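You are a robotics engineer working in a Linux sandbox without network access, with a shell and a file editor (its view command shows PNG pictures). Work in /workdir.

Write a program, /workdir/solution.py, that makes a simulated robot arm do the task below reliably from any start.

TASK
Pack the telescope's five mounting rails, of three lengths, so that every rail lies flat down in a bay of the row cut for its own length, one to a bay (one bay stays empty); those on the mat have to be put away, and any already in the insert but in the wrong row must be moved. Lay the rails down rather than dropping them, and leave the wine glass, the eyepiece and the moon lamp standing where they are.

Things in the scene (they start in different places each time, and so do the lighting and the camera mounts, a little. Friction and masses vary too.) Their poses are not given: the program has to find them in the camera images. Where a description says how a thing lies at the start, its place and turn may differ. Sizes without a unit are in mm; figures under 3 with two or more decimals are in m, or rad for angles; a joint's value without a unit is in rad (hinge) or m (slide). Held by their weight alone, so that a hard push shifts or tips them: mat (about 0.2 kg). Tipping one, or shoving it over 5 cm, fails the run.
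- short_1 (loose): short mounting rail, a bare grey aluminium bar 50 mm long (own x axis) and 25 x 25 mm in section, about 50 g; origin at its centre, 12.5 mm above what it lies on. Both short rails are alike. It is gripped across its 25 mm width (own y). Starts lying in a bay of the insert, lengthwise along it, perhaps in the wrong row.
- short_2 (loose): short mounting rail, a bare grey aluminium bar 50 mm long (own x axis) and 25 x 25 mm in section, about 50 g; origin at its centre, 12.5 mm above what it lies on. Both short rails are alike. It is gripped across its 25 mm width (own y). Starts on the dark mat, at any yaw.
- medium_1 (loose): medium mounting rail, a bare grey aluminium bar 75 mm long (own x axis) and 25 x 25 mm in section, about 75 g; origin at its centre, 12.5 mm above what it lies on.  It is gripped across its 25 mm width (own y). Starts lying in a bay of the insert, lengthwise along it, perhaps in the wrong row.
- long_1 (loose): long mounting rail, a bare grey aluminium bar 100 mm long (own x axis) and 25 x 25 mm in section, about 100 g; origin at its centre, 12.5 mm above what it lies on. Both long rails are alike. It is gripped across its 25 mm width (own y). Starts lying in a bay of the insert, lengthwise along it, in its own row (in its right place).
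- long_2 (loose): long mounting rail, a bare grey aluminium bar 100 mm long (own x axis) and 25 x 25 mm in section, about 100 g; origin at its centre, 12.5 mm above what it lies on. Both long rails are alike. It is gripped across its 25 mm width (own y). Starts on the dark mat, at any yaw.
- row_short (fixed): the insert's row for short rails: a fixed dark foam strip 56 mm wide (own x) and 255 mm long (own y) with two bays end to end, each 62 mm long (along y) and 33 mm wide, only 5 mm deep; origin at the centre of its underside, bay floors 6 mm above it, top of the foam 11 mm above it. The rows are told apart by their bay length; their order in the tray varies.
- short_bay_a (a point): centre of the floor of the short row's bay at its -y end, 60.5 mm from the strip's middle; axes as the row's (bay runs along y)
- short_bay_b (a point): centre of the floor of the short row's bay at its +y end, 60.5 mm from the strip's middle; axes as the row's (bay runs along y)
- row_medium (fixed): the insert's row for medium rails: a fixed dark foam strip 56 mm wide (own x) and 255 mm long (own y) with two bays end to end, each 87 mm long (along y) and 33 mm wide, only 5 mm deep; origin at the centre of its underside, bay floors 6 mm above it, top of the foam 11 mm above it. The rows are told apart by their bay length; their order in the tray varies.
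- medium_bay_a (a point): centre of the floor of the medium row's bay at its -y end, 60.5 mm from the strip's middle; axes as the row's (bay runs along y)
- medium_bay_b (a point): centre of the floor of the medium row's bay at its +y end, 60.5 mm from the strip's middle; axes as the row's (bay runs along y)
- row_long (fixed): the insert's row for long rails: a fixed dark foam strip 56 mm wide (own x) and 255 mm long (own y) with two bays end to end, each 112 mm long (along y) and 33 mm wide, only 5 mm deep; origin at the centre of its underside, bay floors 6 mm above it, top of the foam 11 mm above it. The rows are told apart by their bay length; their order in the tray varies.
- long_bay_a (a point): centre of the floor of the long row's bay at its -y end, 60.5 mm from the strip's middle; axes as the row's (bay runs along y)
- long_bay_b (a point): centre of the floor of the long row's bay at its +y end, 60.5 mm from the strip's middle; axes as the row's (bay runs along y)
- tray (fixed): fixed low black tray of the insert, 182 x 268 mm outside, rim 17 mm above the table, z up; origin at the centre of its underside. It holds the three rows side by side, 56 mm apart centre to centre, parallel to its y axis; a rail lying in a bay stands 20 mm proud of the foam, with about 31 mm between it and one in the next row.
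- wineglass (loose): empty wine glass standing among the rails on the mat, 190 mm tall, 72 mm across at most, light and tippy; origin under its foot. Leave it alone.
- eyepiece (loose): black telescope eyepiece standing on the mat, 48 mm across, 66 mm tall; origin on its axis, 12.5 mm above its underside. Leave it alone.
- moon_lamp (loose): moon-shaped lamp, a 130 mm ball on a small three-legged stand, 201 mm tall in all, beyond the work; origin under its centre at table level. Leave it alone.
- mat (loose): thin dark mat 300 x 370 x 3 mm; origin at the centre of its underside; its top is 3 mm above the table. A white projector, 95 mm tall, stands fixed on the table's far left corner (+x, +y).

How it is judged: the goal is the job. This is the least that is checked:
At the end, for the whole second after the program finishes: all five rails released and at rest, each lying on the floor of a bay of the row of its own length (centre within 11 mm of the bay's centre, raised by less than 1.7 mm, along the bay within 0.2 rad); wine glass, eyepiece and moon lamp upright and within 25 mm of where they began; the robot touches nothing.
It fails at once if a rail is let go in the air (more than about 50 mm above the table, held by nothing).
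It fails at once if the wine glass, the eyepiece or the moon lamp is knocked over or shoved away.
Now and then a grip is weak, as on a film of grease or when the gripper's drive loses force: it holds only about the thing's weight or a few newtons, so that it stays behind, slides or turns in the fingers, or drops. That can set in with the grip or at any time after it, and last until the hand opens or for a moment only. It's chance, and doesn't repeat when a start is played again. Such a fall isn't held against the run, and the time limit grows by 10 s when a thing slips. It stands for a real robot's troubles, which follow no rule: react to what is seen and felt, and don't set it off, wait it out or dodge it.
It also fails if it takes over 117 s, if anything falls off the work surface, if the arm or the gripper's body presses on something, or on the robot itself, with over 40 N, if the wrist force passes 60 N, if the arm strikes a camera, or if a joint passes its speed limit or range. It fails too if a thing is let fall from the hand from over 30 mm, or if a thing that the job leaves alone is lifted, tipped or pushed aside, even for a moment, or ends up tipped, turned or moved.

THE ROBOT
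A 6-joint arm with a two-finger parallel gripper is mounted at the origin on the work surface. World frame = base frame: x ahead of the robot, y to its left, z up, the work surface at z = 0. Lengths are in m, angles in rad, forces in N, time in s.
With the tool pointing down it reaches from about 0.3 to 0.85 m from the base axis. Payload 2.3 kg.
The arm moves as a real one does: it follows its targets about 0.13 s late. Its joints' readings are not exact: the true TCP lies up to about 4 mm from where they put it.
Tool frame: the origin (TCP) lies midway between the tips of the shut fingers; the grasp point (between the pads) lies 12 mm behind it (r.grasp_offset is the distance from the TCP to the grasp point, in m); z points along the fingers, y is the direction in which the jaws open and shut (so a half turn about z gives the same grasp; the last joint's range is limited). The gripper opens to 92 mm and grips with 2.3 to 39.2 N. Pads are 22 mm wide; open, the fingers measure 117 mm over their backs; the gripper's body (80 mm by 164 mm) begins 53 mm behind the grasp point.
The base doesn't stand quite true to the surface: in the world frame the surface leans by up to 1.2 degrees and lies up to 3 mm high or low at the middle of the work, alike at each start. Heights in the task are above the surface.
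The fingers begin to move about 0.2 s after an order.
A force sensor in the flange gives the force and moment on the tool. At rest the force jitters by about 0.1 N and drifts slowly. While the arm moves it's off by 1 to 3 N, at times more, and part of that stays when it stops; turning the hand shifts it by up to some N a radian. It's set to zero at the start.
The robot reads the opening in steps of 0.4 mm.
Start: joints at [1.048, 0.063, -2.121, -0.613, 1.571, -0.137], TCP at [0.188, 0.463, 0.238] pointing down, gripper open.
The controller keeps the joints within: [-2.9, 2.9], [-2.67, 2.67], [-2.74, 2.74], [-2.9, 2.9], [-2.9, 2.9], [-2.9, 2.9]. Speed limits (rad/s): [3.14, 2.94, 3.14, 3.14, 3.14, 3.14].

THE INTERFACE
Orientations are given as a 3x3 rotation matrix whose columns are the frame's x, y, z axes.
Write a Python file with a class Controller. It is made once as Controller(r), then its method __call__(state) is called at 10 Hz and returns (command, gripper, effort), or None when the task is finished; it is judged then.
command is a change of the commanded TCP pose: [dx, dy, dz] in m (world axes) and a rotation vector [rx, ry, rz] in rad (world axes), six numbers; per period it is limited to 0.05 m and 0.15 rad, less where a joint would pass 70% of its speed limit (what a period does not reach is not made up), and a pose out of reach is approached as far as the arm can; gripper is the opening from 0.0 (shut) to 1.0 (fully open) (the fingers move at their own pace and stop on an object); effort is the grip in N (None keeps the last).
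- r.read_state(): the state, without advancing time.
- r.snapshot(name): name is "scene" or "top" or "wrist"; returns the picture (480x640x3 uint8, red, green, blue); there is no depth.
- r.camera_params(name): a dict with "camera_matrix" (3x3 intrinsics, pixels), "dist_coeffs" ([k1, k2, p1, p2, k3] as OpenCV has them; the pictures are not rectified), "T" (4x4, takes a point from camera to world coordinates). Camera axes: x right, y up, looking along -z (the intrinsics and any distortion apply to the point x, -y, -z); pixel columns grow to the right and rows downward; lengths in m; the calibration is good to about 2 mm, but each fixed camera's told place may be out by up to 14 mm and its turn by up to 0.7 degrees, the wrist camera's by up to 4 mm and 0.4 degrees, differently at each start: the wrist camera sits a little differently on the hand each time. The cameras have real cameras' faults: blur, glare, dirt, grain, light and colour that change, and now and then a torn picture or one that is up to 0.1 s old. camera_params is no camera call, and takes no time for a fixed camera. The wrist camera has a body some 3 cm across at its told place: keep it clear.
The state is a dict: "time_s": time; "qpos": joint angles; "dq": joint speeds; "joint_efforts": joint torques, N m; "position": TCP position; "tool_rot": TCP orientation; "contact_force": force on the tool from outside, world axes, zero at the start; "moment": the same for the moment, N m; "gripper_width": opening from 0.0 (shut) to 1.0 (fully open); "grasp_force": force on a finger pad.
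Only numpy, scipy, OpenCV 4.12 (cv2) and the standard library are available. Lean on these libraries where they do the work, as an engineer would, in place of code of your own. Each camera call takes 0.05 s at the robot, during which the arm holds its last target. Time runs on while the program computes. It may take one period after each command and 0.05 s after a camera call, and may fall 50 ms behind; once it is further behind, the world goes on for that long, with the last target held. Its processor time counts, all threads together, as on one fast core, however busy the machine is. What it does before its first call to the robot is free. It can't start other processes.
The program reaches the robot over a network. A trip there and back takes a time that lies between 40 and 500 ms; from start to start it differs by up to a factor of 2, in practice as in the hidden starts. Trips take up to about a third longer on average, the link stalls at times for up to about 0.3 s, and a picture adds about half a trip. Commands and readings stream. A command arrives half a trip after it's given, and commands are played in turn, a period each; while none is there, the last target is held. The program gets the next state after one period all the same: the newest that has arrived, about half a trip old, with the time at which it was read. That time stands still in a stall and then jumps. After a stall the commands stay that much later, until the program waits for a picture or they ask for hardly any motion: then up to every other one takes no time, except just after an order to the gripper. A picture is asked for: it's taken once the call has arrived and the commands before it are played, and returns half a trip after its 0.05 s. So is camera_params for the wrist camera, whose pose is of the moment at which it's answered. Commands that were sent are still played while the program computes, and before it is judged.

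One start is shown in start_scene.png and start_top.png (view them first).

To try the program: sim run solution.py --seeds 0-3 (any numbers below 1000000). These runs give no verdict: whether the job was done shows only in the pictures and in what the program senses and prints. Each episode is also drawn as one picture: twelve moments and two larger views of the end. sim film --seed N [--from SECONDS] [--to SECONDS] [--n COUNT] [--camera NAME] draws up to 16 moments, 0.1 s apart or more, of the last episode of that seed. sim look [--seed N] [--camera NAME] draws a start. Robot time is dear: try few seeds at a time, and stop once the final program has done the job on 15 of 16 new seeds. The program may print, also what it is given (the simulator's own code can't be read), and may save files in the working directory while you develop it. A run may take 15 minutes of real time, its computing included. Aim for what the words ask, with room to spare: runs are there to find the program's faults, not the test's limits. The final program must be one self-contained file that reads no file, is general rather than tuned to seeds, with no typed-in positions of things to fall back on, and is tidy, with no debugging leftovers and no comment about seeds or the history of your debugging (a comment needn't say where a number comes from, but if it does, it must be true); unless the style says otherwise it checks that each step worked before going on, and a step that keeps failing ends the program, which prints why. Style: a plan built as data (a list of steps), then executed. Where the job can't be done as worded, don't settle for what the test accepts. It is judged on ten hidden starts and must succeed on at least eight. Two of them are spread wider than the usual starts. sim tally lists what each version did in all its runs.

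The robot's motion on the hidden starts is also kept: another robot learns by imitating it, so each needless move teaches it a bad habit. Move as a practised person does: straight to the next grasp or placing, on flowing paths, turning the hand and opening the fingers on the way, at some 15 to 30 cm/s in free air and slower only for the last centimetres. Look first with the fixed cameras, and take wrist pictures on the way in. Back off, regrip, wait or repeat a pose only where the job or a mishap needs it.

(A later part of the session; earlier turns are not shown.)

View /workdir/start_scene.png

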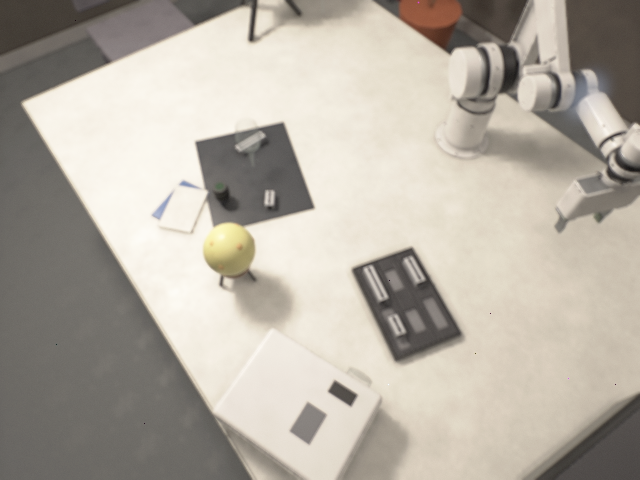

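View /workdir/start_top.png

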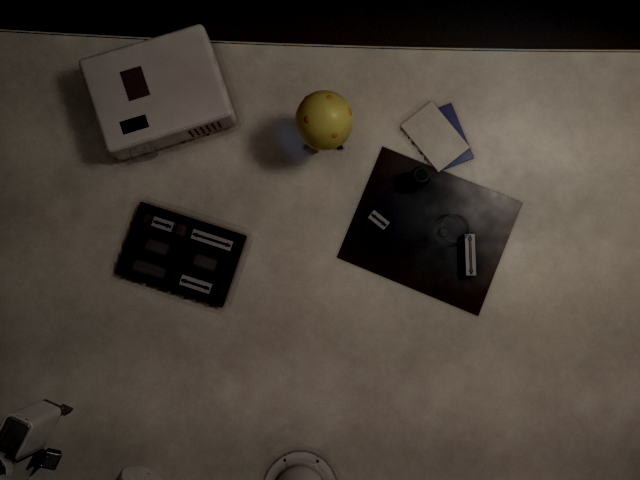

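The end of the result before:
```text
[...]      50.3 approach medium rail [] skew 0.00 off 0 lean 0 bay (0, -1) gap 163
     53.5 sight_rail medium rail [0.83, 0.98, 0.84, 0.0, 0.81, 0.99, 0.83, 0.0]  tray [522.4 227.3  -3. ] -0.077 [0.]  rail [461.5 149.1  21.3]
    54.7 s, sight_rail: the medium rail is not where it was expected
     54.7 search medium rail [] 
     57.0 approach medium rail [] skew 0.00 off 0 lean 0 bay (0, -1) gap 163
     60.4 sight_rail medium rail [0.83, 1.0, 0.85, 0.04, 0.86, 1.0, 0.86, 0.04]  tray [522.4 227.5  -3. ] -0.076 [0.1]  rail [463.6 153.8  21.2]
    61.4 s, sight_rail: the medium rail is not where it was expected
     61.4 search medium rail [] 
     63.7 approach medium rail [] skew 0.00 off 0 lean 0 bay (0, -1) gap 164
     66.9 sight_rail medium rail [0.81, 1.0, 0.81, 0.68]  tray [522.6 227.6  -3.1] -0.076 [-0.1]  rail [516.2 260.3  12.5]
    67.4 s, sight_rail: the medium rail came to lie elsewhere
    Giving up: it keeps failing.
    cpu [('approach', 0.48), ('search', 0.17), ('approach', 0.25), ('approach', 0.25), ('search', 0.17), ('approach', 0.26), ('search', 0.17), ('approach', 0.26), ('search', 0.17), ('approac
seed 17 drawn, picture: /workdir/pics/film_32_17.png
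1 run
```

```bash
cd /workdir && cat -n solution.py | sed -n 1,620p
```

```bash
cd /workdir && cat devtail.py faults.py rl.py ed.py; sim tally | tail -30
```

```text
     1	"""Pack five mounting rails into the bays cut for their lengths.
     2	
     3	The fixed cameras give the layout, from which a plan (a list of steps) is made and then
     4	executed. Wrist pictures on the way in correct each grasp and each placing. A step that
     5	goes wrong raises a Mishap, upon which the rest of the plan is made anew.
     6	"""
     7	import itertools
     8	from collections import Counter
     9	from dataclasses import dataclass
    10	
    11	import cv2
    12	import numpy as np
    13	from scipy.interpolate import BSpline
    14	from scipy.spatial.transform import Rotation
    15	
    16	cv2.setNumThreads(1)
    17	
    18	# ---------------------------------------------------------------- the things (m)
    19	
    20	SECTION = 0.025
    21	SHORT, MEDIUM, LONG = 0.050, 0.075, 0.100
    22	NAMES = {SHORT: "short", MEDIUM: "medium", LONG: "long"}
    23	START_IN_TRAY, START_ON_MAT = (LONG, MEDIUM, SHORT), (LONG, SHORT)
    24	SLOT_HALF, SLOT_INSET = 0.0025, 0.0031         # dark slot in a rail's top face
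    25	HOLE_RADIUS, HOLE_INSET = 0.004, 0.012         # screw holes in that slot
    26	CORE_HALF = 0.0071                             # dark square on a rail's end faces
    27	TRAY_HALF, TRAY_RIM = np.array([0.091, 0.134]), 0.017
    28	ROW_PITCH, BAY_OFFSET, BAY_WIDTH, BAY_SPARE = 0.056, 0.0605, 0.033, 0.012
    29	BAY_FLOOR, FOAM_TOP = 0.011, 0.016             # above the table: the rows lie on the tray's base
    30	MAT_HALF, MAT_TOP = np.array([0.150, 0.185]), 0.003
    31	WORK_CENTRE, WORK_HALF = (0.58, 0.0, 0.0), np.array([0.43, 0.68])   # the part of the table searched
    32	TABLE_LEAN = (-0.016, -0.007, 0.0)             # rotation vector of the surface in the base frame
    33	
    34	# How round things look from above: circles (height, radius, colour weights) brighter inside.
    35	GREY, GREEN, YELLOW = (1 / 3, 1 / 3, 1 / 3), (-0.5, 1, -0.5), (0.5, 0.5, -1)
    36	GLASS_RINGS = [(0.09, 0.008, GREY), (0.135, 0.036, GREY), (0.19, 0.031, GREY)]
    37	EYEPIECE_RINGS = [(0.066, 0.015, GREEN)]
    38	LAMP_RINGS = [(0.136, 0.065, YELLOW)]
    39	
    40	
    41	def ring_of_balls(radius, z, size):
    42	    return [(radius * np.cos(a), radius * np.sin(a), z, size) for a in np.arange(8) * np.pi / 4]
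    43	
    44	
    45	# The room they take up: balls (x, y, z, radius) about their foot.
    46	GLASS_BALLS = ([(0, 0, z, r) for z, r in ((0.03, 0.01), (0.06, 0.01), (0.09, 0.016), (0.125, 0.037),
    47	                                          (0.145, 0.037), (0.16, 0.035))] + ring_of_balls(0.025, 0.183, 0.01))
    48	EYEPIECE_BALLS = [(0, 0, 0.015, 0.026), (0, 0, 0.042, 0.026)] + ring_of_balls(0.015, 0.057, 0.011)
    49	LAMP_BALLS = [(0, 0, 0.136, 0.067), (0, 0, 0.03, 0.06)]
    50	FOOT_ROOM = 0.046                              # kept free round an obstacle's axis at table level
    51	
    52	# ---------------------------------------------------------------- the robot
    53	
    54	PERIOD = 0.1
    55	SETTLE = 0.2                                   # for the arm to catch up before a wrist picture
    56	FULL_OPENING, PAD_WIDTH = 0.092, 0.022
    57	SHOULDER_HEIGHT, UPPER_ARM, FOREARM = 0.277, 0.3667, 0.3192
    58	WRIST_LINK, WRIST_SIDE, HAND_LENGTH, LINK_RADIUS = 0.2107, 0.0683, 0.2208, 0.037
    59	JOINT_LIMITS = np.array([2.9, 2.67, 2.74, 2.9, 2.9, 2.9]) - 0.12
    60	HAND_BOXES = np.array([                        # (centre, half size) in the tool frame
    61	    [(0, 0, -0.032), (0.011, 0.040, 0.032)],            # fingers
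    62	    [(0, 0, -0.070), (0.015, 0.062, 0.006)],            # their slides
    63	    [(0, 0, -0.125), (0.026, 0.083, 0.050)],            # body
    64	    [(-0.04, 0, -0.097), (0.018, 0.035, 0.025)],        # bracket
    65	    [(0.086, 0.018, -0.152), (0.02, 0.02, 0.02)],       # camera
    66	    [(0, 0, -0.232), (0.034, 0.034, 0.058)]])           # last joint
    67	# A finger's silhouette in the wrist picture; y counts from the face of its pad.
    68	FINGER_BACK = np.array([(0.011, 0.0125, -0.058), (0.011, 0.0125, -0.041), (0.011, 0.0073, -0.0235),
    69	                        (0.011, 0.0073, 0), (0.011, 0.0013, 0)])
    70	FINGER_PAD = np.array([(0.009, 0.0003, 0), (-0.011, 0.0003, 0), (-0.011, 0.0003, -0.024)])
    71	FLAT_SPREAD = (0.005, 0.005, 1e-5, 1e-5, 1e-5, 0.03)   # for a fit that only slides and turns a thing
    72	POINT_DOWN = np.diag([1.0, -1.0, -1.0, 1.0])
    73	
    74	SPEED, TURN_SPEED, JOINT_SPEED, ACCELERATION = 0.28, 1.35, 1.8, 0.55
    75	NEAR_SPEED, WARY_SPEED = 0.06, 0.013           # for the last centimetres; the same by a fallen rail
    76	TOUCH_HEIGHTS = (7, 5.2, 3.7, 2.4, 1.3, 0.5, 0, -0.4, -0.8, -1.2, -1.6, -2, -2.5, -3, -3.5, -4, -4, -4)   # mm, a period each
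    77	HOVER, KNEE = 0.08, 0.028                      # above a grasp: wrist picture, start of the plumb way
    78	GRIP_FORCE, TOUCH_FORCE, BUMP_FORCE = 14.0, 2.0, 8.0
    79	PICK_OPENING, BAY_OPENING, RELEASE_OPENING = 0.046, 0.040, 0.035
    80	MAX_MISHAPS = 7                                # for each rail
    81	
    82	
    83	class Mishap(Exception):
    84	    """A step did not work; `remedy` names the steps to take before the plan is made anew."""
    85	
    86	    def __init__(self, reason, rail=None, remedy=()):
    87	        super().__init__(reason)
    88	        self.rail, self.remedy = rail, remedy
    89	
    90	
    91	class Hopeless(Exception):
    92	    """The job cannot go on."""
    93	
    94	
    95	# ---------------------------------------------------------------- geometry
    96	
    97	def frame(position=(0.0, 0.0, 0.0), rotvec=(0.0, 0.0, 0.0)):
    98	    T = np.eye(4)
    99	    T[:3, :3] = cv2.Rodrigues(np.array(rotvec, float))[0]
   100	    T[:3, 3] = position
   101	    return T
   102	
   103	
   104	def raised(z):
   105	    return frame((0, 0, z))
   106	
   107	
   108	def turned(angle):
   109	    return frame(rotvec=(0, 0, angle))
   110	
   111	
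   112	def apply(T, points):
   113	    return np.asarray(points) @ T[:3, :3].T + T[:3, 3]
   114	
   115	
   116	def local(T, points):
   117	    return (np.asarray(points) - T[:3, 3]) @ T[:3, :3]
   118	
   119	
   120	def heading(T):
   121	    return np.arctan2(T[1, 0], T[0, 0])
   122	
   123	
   124	def wrap(angle, period=2 * np.pi):
   125	    return (angle + period / 2) % period - period / 2
   126	
   127	
   128	def corners(centre, half):
   129	    return np.add(centre, np.array(list(itertools.product((-1, 1), repeat=3))) * half)
   130	
   131	
   132	def rail_half(length):
   133	    return np.array([length, SECTION, SECTION]) / 2
   134	
   135	
   136	def box_distance(points, half):
   137	    d = np.abs(points) - half
   138	    return np.linalg.norm(np.maximum(d, 0), axis=-1) + np.minimum(d.max(axis=-1), 0)
   139	
   140	
   141	def tool_frame(state):
   142	    T = frame(state["position"])
   143	    T[:3, :3] = state["tool_rot"]
   144	    return T
   145	
   146	
   147	# A waypoint is a tool pose as (x, y, z, yaw, pitch, roll); all angles zero is pointing down.
   148	
   149	def waypoint(T):
   150	    """The waypoint of a tool pose (or a stack of them), with the yaw that the last joint's range gives it."""
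   151	    point = np.concatenate([T[..., :3, 3], Rotation.from_matrix((T @ POINT_DOWN)[..., :3, :3]).as_euler("ZYX")], axis=-1)
   152	    base = np.arctan2(point[..., 1], point[..., 0]) - np.arctan2(WRIST_SIDE, np.hypot(point[..., 0], point[..., 1]))
   153	    point[..., 3] = base + wrap(point[..., 3] - base)
   154	    return point
   155	
   156	
   157	def tool_axes(points):
   158	    return Rotation.from_euler("ZYX", points[..., 3:]).as_matrix() @ POINT_DOWN[:3, :3]
   159	
   160	
   161	def above(point, height, side=0.0):
   162	    """A waypoint higher up: plumb as far as the knee, then back along the fingers."""
   163	    R, higher = tool_axes(point), point.copy()
   164	    higher[..., :3] += max(height - KNEE, 0) * R[..., 2] / R[..., 2:, 2] + side * R[..., 1] + (0, 0, min(height, KNEE))
   165	    return higher
   166	
   167	
   168	# ---------------------------------------------------------------- pictures
   169	
   170	class View:
   171	    """A picture together with the camera that took it."""
   172	
   173	    def __init__(self, rgb, params, T=None):
   174	        self.rgb = rgb.astype(np.float32)
   175	        self.gray = cv2.GaussianBlur(cv2.transform(self.rgb, np.float32([GREY])), (0, 0), 0.7)
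   176	        self.K, self.dist = params["camera_matrix"], params["dist_coeffs"]
   177	        self.T = params["T"] if T is None else T
   178	        self.hidden = np.zeros(self.gray.shape, np.uint8)
   179	
   180	    def eye(self, pose):
   181	        return local(pose, self.T[:3, 3])
   182	
   183	    def project(self, points):
   184	        c = local(self.T, points)
   185	        xy = c[..., :2] * (1, -1) / np.maximum(-c[..., 2:], 0.01)
   186	        r2 = np.minimum((xy ** 2).sum(axis=-1, keepdims=True), 2.0)
   187	        xy = xy * (1 + r2 * (self.dist[0] + r2 * (self.dist[1] + r2 * self.dist[4])))
   188	        return xy * (self.K[0, 0], self.K[1, 1]) + self.K[:2, 2]
   189	
   190	    def sample(self, uv, image=None):
   191	        image = self.gray if image is None else image
   192	        return cv2.remap(image, uv.astype(np.float32), None, cv2.INTER_LINEAR, borderMode=cv2.BORDER_REPLICATE)
   193	
   194	    def plan_view(self, area, half, step, image=None):
   195	        """The picture resampled on the xy plane of a frame, rows along its x."""
   196	        x, y = (np.arange(-round(h / step), round(h / step) + 1) * step for h in half)
   197	        points = area[:3, 3] + x[:, None, None] * area[:3, 0] + y[None, :, None] * area[:3, 1]
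   198	        return self.sample(self.project(points), image)
   199	
   200	    def hide(self, solids, margin=4, add=False):
   201	        """Mark convex solids, given by their corners, as what covers the picture."""
   202	        self.hidden *= add
   203	        for solid in solids:
   204	            hull = cv2.convexHull(np.round(self.project(solid)).astype(np.int32))
   205	            cv2.fillConvexPoly(self.hidden, hull, 1)
   206	            cv2.polylines(self.hidden, [hull], True, 1, 2 * margin)
   207	
   208	    def sees(self, uv):
   209	        u, v = uv[..., 0].astype(int), uv[..., 1].astype(int)
   210	        height, width = self.gray.shape
   211	        inside = (u > 4) & (u < width - 5) & (v > 4) & (v < height - 5)
   212	        return inside & (self.hidden[v * inside, u * inside] == 0)
   213	
   214	
   215	# An outline is an array of edge elements (point, tangent) with the brighter side on their left.
   216	
   217	def outline(segments, step, trim=0.0015):
   218	    elements = []
   219	    for a, b in np.asarray(segments, float):
   220	        length = np.linalg.norm(b - a)
   221	        tangent = (b - a) / length
   222	        elements += [(a + s * tangent, tangent) for s in np.linspace(trim, length - trim, max(2, round(length / step)))]
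   223	    return np.array(elements)
   224	
   225	
   226	def rectangle(centre, half, eye, z_near, z_far):
   227	    """Sides, counter-clockwise from the +x one; those that face the eye lie at z_near."""
   228	    ring = np.add(centre, np.array([(1, -1), (1, 1), (-1, 1), (-1, -1)]) * half)
   229	    sides = []
   230	    for a, b, outward in zip(ring, np.roll(ring, -1, axis=0), [(1, 0), (0, 1), (-1, 0), (0, -1)]):
   231	        z = z_near if (eye[:2] - a) @ outward > 0 else z_far
   232	        sides.append([(*a, z), (*b, z)])
   233	    return np.array(sides)
   234	
   235	
   236	def bay_centre(bay):
   237	    row, end = bay
   238	    return np.array([(row - 1) * ROW_PITCH, end * BAY_OFFSET])
   239	
   240	
   241	def nearest_bay(point):
   242	    return int(np.clip(round(point[0] / ROW_PITCH) + 1, 0, 2)), 1 if point[1] > 0 else -1
   243	
   244	
   245	def bay_half(length):
   246	    return np.array([BAY_WIDTH, length + BAY_SPARE]) / 2
   247	
   248	
   249	def bay_sides(rows, eye):
   250	    return np.concatenate([rectangle(bay_centre((row, end)), bay_half(length) - 0.0007, eye, FOAM_TOP, BAY_FLOOR)
   251	                           for row, length in enumerate(rows) for end in (-1, 1)])
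   252	
   253	
   254	def dark_slab_outline(half, height, eye):
   255	    return outline(rectangle((0, 0), half, eye, 0.0, height)[:, ::-1], 0.008, 0.005)
   256	
   257	
   258	def tray_outline(rows, eye):
   259	    return np.concatenate([dark_slab_outline(TRAY_HALF, TRAY_RIM, eye), outline(bay_sides(rows, eye), 0.006, 0.003)])
   260	
   261	
   262	def edge_groups(edges):
   263	    """The elements of a tray outline that belong to the bays, and those of the rim."""
   264	    of_bays = (np.abs(edges[:, 0, :2]) < TRAY_HALF - 0.005).all(axis=1)
   265	    return of_bays, ~of_bays
   266	
   267	
   268	def rail_outline(rail, eye):
   269	    """The edges of a rail seen from a point in its own frame."""
   270	    h, half = SECTION / 2, rail.length / 2
   271	    sides = rectangle((0, 0), (half, h), eye, h, h)
   272	    distinct = [0, 2] + [i for i, s in ((1, 1), (3, -1)) if s * eye[1] - h < 0.06 * eye[2]]
   273	    parts = [outline(sides[distinct], 0.003)]
   274	    if rail.slot_up:
   275	        x, end = half - HOLE_INSET - HOLE_RADIUS, half - SLOT_INSET
   276	        parts.append(outline([[(-s * x, s * SLOT_HALF, h), (s * x, s * SLOT_HALF, h)] for s in (-1, 1)], 0.003))
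   277	        parts.append(outline([[(s * end, s * SLOT_HALF, h), (s * end, -s * SLOT_HALF, h)] for s in (-1, 1)], 0.001))
   278	        parts.append([((s * (half - HOLE_INSET) + HOLE_RADIUS * np.cos(a), HOLE_RADIUS * np.sin(a), h),
   279	                       (np.sin(a), -np.cos(a), 0)) for s in (-1, 1) for a in np.radians([55, 90, 125, 235, 270, 305])])
   280	    else:       # a plain face may be lighter or darker than what lies round it
   281	        parts = [outline(sides, 0.003), outline(sides[:, ::-1], 0.003)]
   282	    if abs(eye[0]) - half > 0.2 * np.linalg.norm(eye):
   283	        s = np.sign(eye[0])
   284	        ring = np.array([(s * (half + 0.0005), s * y * CORE_HALF, z * CORE_HALF) for y, z in ((1, 1), (1, -1), (-1, -1), (-1, 1))])
   285	        parts.append(outline(np.stack([ring, np.roll(ring, -1, axis=0)], axis=1), 0.002))
   286	    return np.concatenate(parts)
   287	
   288	
   289	def fingers_outline(opening):
   290	    sides = np.concatenate([np.stack([line[:-1], line[1:]], axis=1) for line in (FINGER_BACK, FINGER_PAD)])
   291	    sides = sides + (0, opening / 2, 0)
   292	    return outline(np.concatenate([sides[:, ::-1], sides * (1, -1, 1)]), 0.0015, 0.001)
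   293	
   294	
   295	def hand_solids(tool, opening):
   296	    """The parts of the hand that the wrist camera sees."""
   297	    solids = [corners((-0.02, 0, -0.085), (0.046, 0.1, 0.01))]
   298	    for side in (-1, 1):
   299	        solids.append(corners((0, side * (opening / 2 + 0.004), -0.013), (0.011, 0.004, 0.013)))
   300	        solids.append(corners((0, side * (opening / 2 + 0.0065), -0.045), (0.011, 0.0065, 0.02)))
< truncated lines 301-367 >
...en(edges))
   368	
   369	
   370	def turned_maps(flat, area, step, angles):
   371	    """A plan view of an area turned by each angle, with the function from a cell to its pose."""
   372	    middle = (np.array(flat.shape) - 1) / 2
   373	    for angle in angles:
   374	        turn = turned(angle)[:2, :2]
   375	        centre = np.ceil(np.abs(turn.T) @ middle)
   376	        warp = np.c_[turn, middle - turn @ centre][::-1][:, [1, 0, 2]]
   377	        image = cv2.warpAffine(flat, warp, tuple((2 * centre[::-1] + 1).astype(int)),
   378	                               flags=cv2.INTER_LINEAR | cv2.WARP_INVERSE_MAP, borderValue=float(flat.mean()))
   379	        yield image, lambda cell: area @ turned(angle) @ frame((*((cell - centre) * step), 0))
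   380	
   381	
   382	def rectangle_matches(view, area, area_half, half, step, strength):
   383	    """For each turn, the best (score, pose) of a rectangle on an area. strength() rates the mean
   384	    outward step in brightness, from -1 to 1, along one side."""
   385	    a, b = np.round(half / step).astype(int)
   386	    gap = 2 if step > 0.003 else 1
   387	    for image, pose_at in turned_maps(view.plan_view(area, area_half, step), area, step, np.radians(range(-90, 90, 3))):
   388	        score = 0
   389	        for axis, reach, side in ((0, a, (2 * b + 1, 1)), (1, b, (1, 2 * a + 1))):
   390	            ahead, behind = np.roll(image, -gap, axis), np.roll(image, gap, axis)
   391	            rise = cv2.blur((ahead - behind) / (np.abs(ahead - behind) + 2 + 0.1 * (ahead + behind)), side)
   392	            score = score + strength(np.roll(rise, -reach, axis)) + strength(-np.roll(rise, reach, axis))
   393	        _, top, _, cell = cv2.minMaxLoc(score)
   394	        yield top / 4, pose_at(np.array(cell[::-1]))
   395	
   396	
   397	def find_dark_slab(view, half, height):
   398	    """The pose of a dark rectangular slab on the table, and the share of its outline seen."""
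   399	    matches = rectangle_matches(view, frame(WORK_CENTRE, TABLE_LEAN), WORK_HALF, half, 0.005, np.positive)
   400	    _, pose = max(matches, key=lambda match: match[0])
   401	    return fit_edges(view, pose, dark_slab_outline(half, height, view.eye(pose)), FLAT_SPREAD, (7, 5, 4, 3))
   402	
   403	
   404	def rail_template(length, step):
   405	    """A rail's top face on a dark ground, rows along its length."""
   406	    x, y = (np.abs(np.arange(-4 * n - 1.5, 4 * n + 2) * step / 4) for n in np.round(rail_half(length)[:2] / step) + 2)
   407	    x, y = x[:, None], y[None, :]
   408	    face = (x < length / 2) & (y < SECTION / 2)
   409	    slot = (x < length / 2 - SLOT_INSET) & (y < SLOT_HALF)
   410	    holes = np.hypot(x - length / 2 + HOLE_INSET, y) < HOLE_RADIUS
   411	    fine = cv2.GaussianBlur((face & ~slot & ~holes).astype(np.float32), (0, 0), 2.4)
   412	    return cv2.resize(fine, None, fx=0.25, fy=0.25, interpolation=cv2.INTER_AREA)
   413	
   414	
   415	def find_rail(view, area, half, length, angles, others, step=0.002):
   416	    """The likeliest pose of a rail lying on an area, clear of the other rails; None if there is none."""
   417	    template = rail_template(length, step)
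   418	    top = area @ raised(SECTION)
   419	    flat = view.plan_view(top, half, step)
   420	    matches = []
   421	    for image, pose_at in turned_maps(flat, top, step, angles):
   422	        image += np.indices(image.shape).sum(axis=0) % 2     # correlation is undefined on even areas
   423	        face = cv2.matchTemplate(image[3:-3, 3:-3], template[3:-3, 3:-3], cv2.TM_CCOEFF_NORMED)
   424	        score = (2 * face + np.maximum(cv2.matchTemplate(image, template, cv2.TM_CCOEFF_NORMED), 0.3)) / 3
   425	        for cell in np.argwhere((score > 0.6) & (score == cv2.dilate(score, np.ones((15, 9), np.uint8)))):
   426	            matches.append((score[tuple(cell)], pose_at(cell + np.array(template.shape) // 2) @ raised(-SECTION / 2)))
   427	    for _, pose in sorted(matches, key=lambda match: -match[0]):
   428	        if not any(other.covers(pose[:3, 3], 0.009) for other in others):
   429	            return pose
   430	    return None
   431	
   432	
   433	def find_plain_rail(view, area, half, length, others):
   434	    """The same for a rail that shows a face without the slot, by its outline alone."""
   435	    image = view.gray
   436	    view.hide([other.solid() for other in others], margin=6, add=True)
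   437	    view.gray = cv2.inpaint(np.uint8(image[::4, ::4]), view.hidden[::4, ::4], 2, cv2.INPAINT_TELEA)
   438	    view.gray = np.where(view.hidden, cv2.resize(cv2.blur(np.float32(view.gray), (5, 5)), image.shape[::-1]), image)
   439	    matches = rectangle_matches(view, area @ raised(SECTION), half, rail_half(length)[:2], 0.00156, lambda rise: np.abs(rise) ** 0.5)
   440	    score, pose = max(matches, key=lambda match: match[0])
   441	    view.gray = image
   442	    return pose @ raised(-SECTION / 2) if score > 0.45 else None
   443	
   444	
   445	def find_change(before, after, known):
   446	    """The pixel at which two pictures from one place differ most, away from the known solids."""
   447	    def detail(view):
   448	        image = np.log(view.gray + 15)
   449	        return image - cv2.GaussianBlur(image, (0, 0), 6)
   450	
   451	    after.hide(known, margin=6)
   452	    change = np.abs(detail(after) - detail(before)) * (1 - after.hidden)
   453	    return cv2.GaussianBlur(change, (0, 0), 6)
   454	
   455	
   456	def find_round(view, area, half, rings, step):
   457	    """Where on an area a round thing stands, and how clearly it shows (up to 1)."""
   458	    rim = round(max(radius for _, radius, _ in rings) / step) + 4
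   459	    x, y = np.meshgrid(*[np.arange(-rim, rim + 1, dtype=np.float32)] * 2)
   460	    r = np.hypot(x, y) + 1e-6
   461	    score = 0
   462	    for z, radius, colour in rings:
   463	        image = cv2.GaussianBlur(cv2.transform(view.rgb, np.float32([colour])), (0, 0), 1.0)
   464	        flat = view.plan_view(area @ raised(z), np.add(half, rim * step), step, image)
   465	        gx, gy = cv2.Sobel(flat, -1, 1, 0), cv2.Sobel(flat, -1, 0, 1)
   466	        size = np.hypot(gx, gy)
   467	        size += 3 * np.median(size) + 2
   468	        ring = np.exp(-0.5 * (r - radius / step) ** 2)
   469	        for g, d in ((gx, x), (gy, y)):
   470	            score = score - cv2.filter2D(g / size, -1, ring * d / r / ring.sum())[rim:-rim, rim:-rim]
   471	    _, top, _, cell = cv2.minMaxLoc(score)
   472	    return area @ frame((*((cell[::-1] - (np.array(score.shape) - 1) / 2) * step), 0)), top / len(rings)
   473	
   474	
   475	# ---------------------------------------------------------------- the layout
   476	
   477	@dataclass(eq=False)
   478	class Thing:
   479	    pose: np.ndarray
   480	    balls: list = ()
   481	
   482	
   483	@dataclass(eq=False)
   484	class Rail:
   485	    pose: np.ndarray
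   486	    length: float
   487	    disturbed: bool = False         # it slipped or was not laid down well, so it may lie anyhow
   488	    slot_up: bool = True
   489	
   490	    def __str__(self):
   491	        return f"{NAMES[self.length]} rail"
   492	
   493	    def solid(self):
   494	        return apply(self.pose, corners((0, 0, 0), rail_half(self.length)))
   495	
   496	    def footprint(self):
   497	        grid = np.array(list(itertools.product(np.linspace(-1, 1, 7), (-1, 0, 1), [0])))
   498	        return apply(self.pose, grid * rail_half(self.length))
   499	
   500	    def covers(self, points, margin):
   501	        return (np.abs(local(self.pose, points)[..., :2]) < rail_half(self.length)[:2] + margin).all(axis=-1).any()
   502	
   503	
   504	class Layout:
   505	    """Where everything is, first as the fixed cameras tell it."""
   506	
   507	    def __init__(self, top, scene):
   508	        tray, tray_seen = find_dark_slab(top, TRAY_HALF, TRAY_RIM)
   509	        mat, mat_seen = find_dark_slab(top, MAT_HALF, MAT_TOP)
   510	        if min(tray_seen, mat_seen) < 0.3:
   511	            raise Mishap("the tray or the mat is not to be seen")
   512	        self.tray, self.mat, self.camera = Thing(tray), Thing(mat), Thing(top.T)
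   513	        self.rails = []
   514	        for lengths, area, half, angles in (
   515	                (START_IN_TRAY, tray @ raised(BAY_FLOOR), TRAY_HALF + 0.01, np.radians([86, 88, 90, 92, 94])),
   516	                (START_ON_MAT, mat @ raised(MAT_TOP), MAT_HALF + 0.06, np.radians(range(-90, 90, 4)))):
   517	            for length in lengths:
   518	                pose = find_rail(top, area, half, length, angles, self.rails)
   519	                if pose is None:
   520	                    raise Mishap(f"a {NAMES[length]} rail is not to be seen")
   521	                rail = Rail(pose, length)
   522	                rail.pose, _ = fit_edges(top, pose, rail_outline(rail, top.eye(pose)), FLAT_SPREAD, (1.5, 1.5))
   523	                self.rails.append(rail)
   524	        top.hide([rail.solid() for rail in self.rails], margin=1)
   525	        self.rows = self.row_order(top)
   526	        edges = tray_outline(self.rows, top.eye(tray))
   527	        self.tray.pose, _ = fit_edges(top, tray, edges, FLAT_SPREAD, (3, 2, 2), edge_groups(edges))
   528	
   529	        glass, clarity = find_round(top, mat, MAT_HALF - 0.05, GLASS_RINGS, 0.002)
   530	        if clarity < 0.2:
   531	            raise Mishap("the wine glass is not to be seen")
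   532	        lamp, _ = find_round(scene, frame(WORK_CENTRE, TABLE_LEAN), WORK_HALF, LAMP_RINGS, 0.009)
   533	        lamp, _ = find_round(top, lamp, (0.036, 0.036), LAMP_RINGS, 0.003)
   534	        self.obstacles = [Thing(glass, GLASS_BALLS), Thing(lamp, LAMP_BALLS)]
   535	        # In dim light the eyepiece does not show; rails are carried above its height in any case.
   536	        eyepiece, clarity = find_round(top, mat, MAT_HALF + 0.01, EYEPIECE_RINGS, 0.002)
   537	        if clarity > 0.35 and np.linalg.norm(eyepiece[:2, 3] - glass[:2, 3]) > 0.06:
   538	            self.obstacles.append(Thing(eyepiece, EYEPIECE_BALLS))
   539	        self.anchored = False       # whether a wrist picture has tied the layout to the arm
   540	        self.tray_seen = False
   541	
   542	    def row_order(self, view):
   543	        """The rail length of each row, from the ends of the bays."""
   544	        def evidence(rows):
   545	            ends = outline(bay_sides(rows, view.eye(self.tray.pose))[1::2], 0.003, 0.004)
   546	            uv, normal = edges_in_picture(view, self.tray.pose, ends)
   547	            fits = all(rail.length <= rows[self.bay_under(rail)[0]] for rail in self.rails if self.bay_under(rail))
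   548	            return fits, (contrast(view, uv[None], normal)[0] * view.sees(uv)).sum()
   549	
   550	        self.dbg = sorted(map(evidence, itertools.permutations(NAMES)))[-2:]
   551	        return max(itertools.permutations(NAMES), key=evidence)
   552	
   553	    def on(self, slab, half, thing):
   554	        return (np.abs(local(slab.pose, thing.pose[:3, 3])[:2]) < half).all()
   555	
   556	    def in_tray(self, thing):
   557	        return self.on(self.tray, TRAY_HALF, thing)
   558	
   559	    def bay_under(self, rail):
   560	        """The (row, end) of the bay nearest to a rail in the tray; None for a rail elsewhere."""
   561	        return nearest_bay(local(self.tray.pose, rail.pose[:3, 3])) if self.in_tray(rail) else None
   562	
   563	    def seated(self, rail, tray):
   564	        """Whether a rail lies down in a bay, with the tray at the given pose."""
   565	        points = local(tray, rail.solid())
   566	        bay = nearest_bay(points.mean(axis=0))
   567	        return ((np.abs(points[:, :2] - bay_centre(bay)) < bay_half(self.rows[bay[0]]) + 0.002).all()
   568	                and points[:, 2].mean() < BAY_FLOOR + SECTION / 2 + 0.004)
   569	
   570	    def packed(self, rail):
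   571	        return not rail.disturbed and self.in_tray(rail) and self.rows[self.bay_under(rail)[0]] == rail.length
   572	
   573	    def rest_in(self, bay):
   574	        """The pose of a rail that lies in the middle of a bay."""
   575	        return self.tray.pose @ frame((*bay_centre(bay), BAY_FLOOR + SECTION / 2), (0, 0, np.pi / 2))
   576	
   577	    def free_bays(self, rail):
   578	        """The bays of a rail's row that no other rail reaches into."""
   579	        row = self.rows.index(rail.length)
   580	        return [(row, end) for end in (-1, 1) if self.room_for(rail, self.rest_in((row, end)))]
   581	
   582	    def room_for(self, rail, pose):
   583	        """Whether a rail could lie at a pose without touching what stands or lies around."""
   584	        feet = local(pose, [thing.pose[:3, 3] for thing in self.obstacles])[:, :2]
   585	        return (box_distance(feet, rail_half(rail.length)[:2]).min() > FOOT_ROOM
   586	                and not any(other.covers(Rail(pose, rail.length).footprint(), 0.002) for other in self.others(rail)))
   587	
   588	    def others(self, rail):
   589	        return [other for other in self.rails if other is not rail]
   590	
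   591	    def floor_under(self, thing):
   592	        """The frame of the surface on which a thing would come to lie, turned like the thing."""
   593	        floor = self.tray.pose @ raised(BAY_FLOOR) if self.in_tray(thing) else self.mat.pose @ raised(
   594	            MAT_TOP if self.on(self.mat, MAT_HALF, thing) else 0)
   595	        x, y, _ = local(floor, thing.pose[:3, 3])
   596	        return floor @ frame((x, y, 0), (0, 0, heading(thing.pose) - heading(floor)))
   597	
   598	    def correct(self, thing, pose):
   599	        """Put the tray, or a rail on the mat, where the wrist camera saw it; what is near it follows,
   600	        and the first time everything else too."""
   601	        things = [self.tray, self.mat, self.camera, *self.obstacles, *self.rails]
   602	        if thing is self.tray:
   603	            change, near = pose @ np.linalg.inv(thing.pose), [t for t in things if self.in_tray(t)]
   604	            self.tray_seen = True
   605	        else:
   606	            change = frame(pose[:3, 3] - thing.pose[:3, 3])
   607	            near = [t for t in things if self.on(self.mat, MAT_HALF + 0.02, t) and not self.in_tray(t)]
   608	        for other in things:
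   609	            if not self.anchored or (other in near and other is not self.camera):
   610	                other.pose = change @ other.pose
   611	        thing.pose, self.anchored = pose, True
   612	
   613	    def balls(self):
   614	        return np.concatenate([np.array(thing.balls) + (*thing.pose[:3, 3], 0) for thing in self.obstacles])
   615	
   616	
   617	# ---------------------------------------------------------------- motion planning
   618	
   619	def arm_posture(points):
   620	    """For waypoints: tool axes, joint angles, and the wrist's links as pairs of end points."""
```

```text


# ================= development logging
import pickle as _pk, time as _tm, os as _os
_Base=Controller
_fits=[]
_fe=fit_edges
def fit_edges(view,start,edges,*a,**k):
    pose,share=_fe(view,start,edges,*a,**k)
    _fits.append((getattr(view,'idx',-1),pose.copy(),edges,share,view.sees(view.project(apply(pose,edges[:,0]))),view.T.copy()))
    return pose,share
class _R:
    def __init__(s,r): s.r=r; s.pics=[]
    def snapshot(s,n):
        im=s.r.snapshot(n); s.pics.append((n,im,s.r.read_state())); return im
    def __getattr__(s,a): return getattr(s.r,a)
class Controller(_Base):
    def __init__(s,r):
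        s.log=[];s.stepname='';s.ev=[]
        for name in MOVE+('survey','search','inspect','let_go'):
            if hasattr(_Base,name): setattr(s,name,s._wrap(name))
        super().__init__(_R(r))
    def _wrap(s,name):
        f=getattr(_Base,name)
        def w(rail):
            s.stepname=name;t=s.state['time_s'];n=len(_fits);x=''
            try:
                yield from f(s,rail) or ()
            finally:
                if name=='approach' and s.grasp:
                    h=s.grasp.reach;x='skew %.2f off %.0f lean %.0f bay %s gap %.0f'%(wrap(heading(h)-heading(s.grasp.hold)),h[0,3]*1e3,np.degrees(np.arcsin(h[0,2])),s.grasp.bay,1e3*clearance(waypoint(rail.pose@h)[None],s.layout.balls())[0][0])
                if name in('sight_bay','grip') and s.in_hand is not None: x='inhand %s %s w %.1f'%(np.round(s.in_hand[:3,3]*1e3,1),np.round(np.degrees(Rotation.from_matrix((s.in_hand@s.grasp.hold)[:3,:3]).as_rotvec()),1),s.width()*1e3)
                if name in('sight_bay','inspect','sight_rail'): x+=' tray %s %.3f %s %s'%(np.round(s.layout.tray.pose[:3,3]*1e3,1),heading(s.layout.tray.pose),s.__dict__.pop('dbg',''),s.__dict__.pop('dbg2',''))
                if name=='sight_rail': x+=' rail %s'%np.round(rail.pose[:3,3]*1e3,1)
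                if name=='lay_down': x='h %.1f cmd %.1f'%(1e3*(s.state['position'][2]-s.placing()[2]),1e3*(s.target[2]-s.placing()[2])) if s.in_hand is not None else ''
                if name=='inspect': x+=''.join('\n      %s %s %.1f'%(r,np.round((local(s.layout.tray.pose,r.pose[:3,3])-(*bay_centre(s.layout.bay_under(r) or (1,1)),.0235))*1e3,1),np.degrees(wrap(heading(r.pose)-heading(s.layout.tray.pose)-np.pi/2,np.pi))) for r in s.layout.rails)
                if name=='survey' and s.layout: x=str(s.layout.rows)+str(len(s.layout.obstacles))+str(np.round(s.layout.dbg,1).ravel())
                if name not in('release','carry'): print('%5.1f %s %s %s %s'%(t,name,rail or '',[round(float(f[3]),2) for f in _fits[n:]],x))
        return w
    def wrist_view(s):
        v=super().wrist_view();v[0].idx=len(s.r.pics)-1;return v
    def __call__(s,st):
        t=_tm.process_time()
        try: c=super().__call__(st)
        except Exception:
            import traceback;print(traceback.format_exc());c=None
        s.log.append((st,s.target.copy(),s.opening,s.stepname,_tm.process_time()-t))
        if len(s.log)==1:
            tag='%.0f'%(s.cameras['top']['T'][:3,3]@(1e4,2e4,1e4));print('tag',tag);s.f=open('/workdir/data/r%s.pkl'%tag,'wb');s.np=s.nf=0
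        _pk.dump((s.log[-1],s.r.pics[s.np:],s.cameras if len(s.log)==1 else None,_fits[s.nf:],s.mount),s.f);s.f.flush();s.np=len(s.r.pics);s.nf=len(_fits)
        if c is None: print('cpu',[(l[3],round(l[4],2)) for l in s.log if l[4]>.15])
        return c


_Log=Controller
class Controller(_Log):
    def __init__(s,r):
        super().__init__(r);s.todo=list(FAULTS);real=s.carry;s.hit=set()
        def carry(rail):
            if not s.todo or rail in s.hit:
                yield from real(rail);return
            s.hit.add(rail);kind=s.todo.pop(0);L=s.layout;T=L.tray.pose;print('   FAULT',kind,rail)
            if kind=='behind':
                s.opening=.029;yield from s.wait(.4);s.last_held=tool_frame(s.state)
                yield from s.follow(pace(spline(np.array([s.target,above(s.target,.02),above(s.target,.045)]),30)))
                s.opening=0;yield from s.wait(.3);raise s.dropped(rail)
            free=[(r,e) for r in range(3) for e in(-1,1) if L.room_for(rail,L.rest_in((r,e)))]
            pose={'table':T@frame((-.16,-.02,.03),(0,0,.9)),
                  'roll':T@frame((-.17,.04,.04),(0,0,.3))@frame(rotvec=(.92,0,0)),
                  'rollmat':L.floor_under(rail)@frame((0,0,.04))@frame(rotvec=(.92,0,0)),
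                  'foam':L.rest_in(free[0])@frame((0,.006,.022),(0,0,.35)),
                  'lip':L.rest_in(free[0])@frame((0,.008,.012)),
                  'rim':T@frame((-.105,.03,.04),(0,0,.2)),
                  'edge':T@frame((-.095,.0,.042),(0,0,1.5)),
                  'across':L.rest_in(free[0])@frame((0,0,.03),(0,0,1.2))}[kind]
            if kind=='rollmat': pose=L.mat.pose@frame((-.11,.14,.043),(0,0,-.3))@frame(rotvec=(-.92,0,0))
            end=min((waypoint(pose@turned(t)@s.grasp.hold) for t in(0,np.pi)),key=lambda p:abs(p[3]-s.target[3]))
            up=end.copy();up[2]=.1;up[5]=0
            yield from s.travel(up);yield from s.follow(pace(spline(np.array([up,(up+end)/2,end]),40)));yield from s.wait(.2)
            s.opening=.06;yield from s.wait(.7)
            up[:2]+=(.02,.03);mid=end.copy();mid[2]+=.05;s.way_out=[]
            yield from s.follow(pace(spline(np.array([end,mid,up]),40)));s.opening=0;yield from s.wait(.5)
            s.last_held=tool_frame(s.state);raise s.dropped(rail)
        s.carry=carry
import pickle,sys,glob,os,ld
from solution import *
np.set_printoptions(precision=2,suppress=True,linewidth=200)
def rload(tag=None):
    fn='data/r%s.pkl'%tag if tag else max(glob.glob('data/r*.pkl'),key=os.path.getmtime)
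    f=open(fn,'rb');log=[];pics=[];fits=[];cams=None
    while True:
        try: l,p,c,ft,m=pickle.load(f)
        except Exception: break
        log.append(l);pics+=p;fits+=ft;cams=cams or c
    return log,pics,cams,fits,m
def drawfits(pics,cams,fits,idx,k=1.5):
    im=cv2.resize(ld.g(pics[idx][1],.7),None,fx=k,fy=k,interpolation=cv2.INTER_CUBIC)
    for i,pose,e,share,seen,T in fits:
        if i!=idx: continue
        v=View(pics[idx][1],cams['wrist'],T)
        for u in v.project(apply(pose,e[:,0]))[seen]: cv2.circle(im,tuple(np.round(((u+.5)*k-.5)*8).astype(int)),9,(0,0,255),-1,cv2.LINE_AA,3)
    cv2.putText(im,'%d t=%.1f'%(idx,pics[idx][2]['time_s']),(5,25),0,.8,(255,0,0),2)
    return im
if __name__=='__main__':
    log,pics,cams,fits,m=rload(sys.argv[1] if len(sys.argv)>1 else None)
    ids=[int(a) for a in sys.argv[2:]] or [i for i,p in enumerate(pics) if p[0]=='wrist'][1:]
    big=len(ids)<=4
    cv2.imwrite('pics/a.png',ld.grid([drawfits(pics,cams,fits,i,1.5 if big else 1) for i in ids],2 if big else 3))
class Ed:
    def __init__(s,f='solution.py'): s.f=f;s.s=open(f).read()
    def rep(s,a,b,new):
        i=s.s.index(a);j=s.s.index(b,i);s.s=s.s[:i]+new+s.s[j:]
    def sub(s,a,b):
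        assert a in s.s,a
        s.s=s.s.replace(a,b)
    def save(s): open(s.f,'w').write(s.s)
version 1, probe.py: 2 runs, on seeds 0-1; peak wrist force 0 N, highest fall 0 mm, largest shift of a thing to be left alone 0 mm
version 2, probe.py: 12 runs, on seeds 2-13; peak wrist force 0 N, highest fall 0 mm, largest shift of a thing to be left alone 0 mm
version 3, probe2.py: 1 runs, on seeds 0; peak wrist force 1 N, highest fall 0 mm, largest shift of a thing to be left alone 0 mm
version 4, dev.py: 1 runs, on seeds 0; peak wrist force 60 N, highest fall 0 mm, largest shift of a thing to be left alone 0 mm
version 5, dev.py: 1 runs, on seeds 0; peak wrist force 1 N, highest fall 0 mm, largest shift of a thing to be left alone 0 mm
version 6, dev.py: 1 runs, on seeds 0; peak wrist force 29 N, highest fall 0 mm, largest shift of a thing to be left alone 0 mm
version 7, dev.py: 3 runs, on seeds 2-4; peak wrist force 12 N, highest fall 0 mm, largest shift of a thing to be left alone 0 mm
version 8, dev.py: 4 runs, on seeds 2,8-10; peak wrist force 38 N, highest fall 1 mm, largest shift of a thing to be left alone 0 mm
version 9, dev.py: 3 runs, on seeds 11-13; peak wrist force 18 N, highest fall 0 mm, largest shift of a thing to be left alone 0 mm
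version 10, dev.py: 2 runs, on seeds 14-15; peak wrist force 17 N, highest fall 0 mm, largest shift of a thing to be left alone 0 mm
version 11, dev.py: 1 runs, on seeds 16; peak wrist force 12 N, highest fall 8 mm, largest shift of a thing to be left alone 0 mm
version 12, dev.py: 1 runs, on seeds 17; peak wrist force 4 N, highest fall 13 mm, largest shift of a thing to be left alone 0 mm
The program as it stands hasn't run.
```

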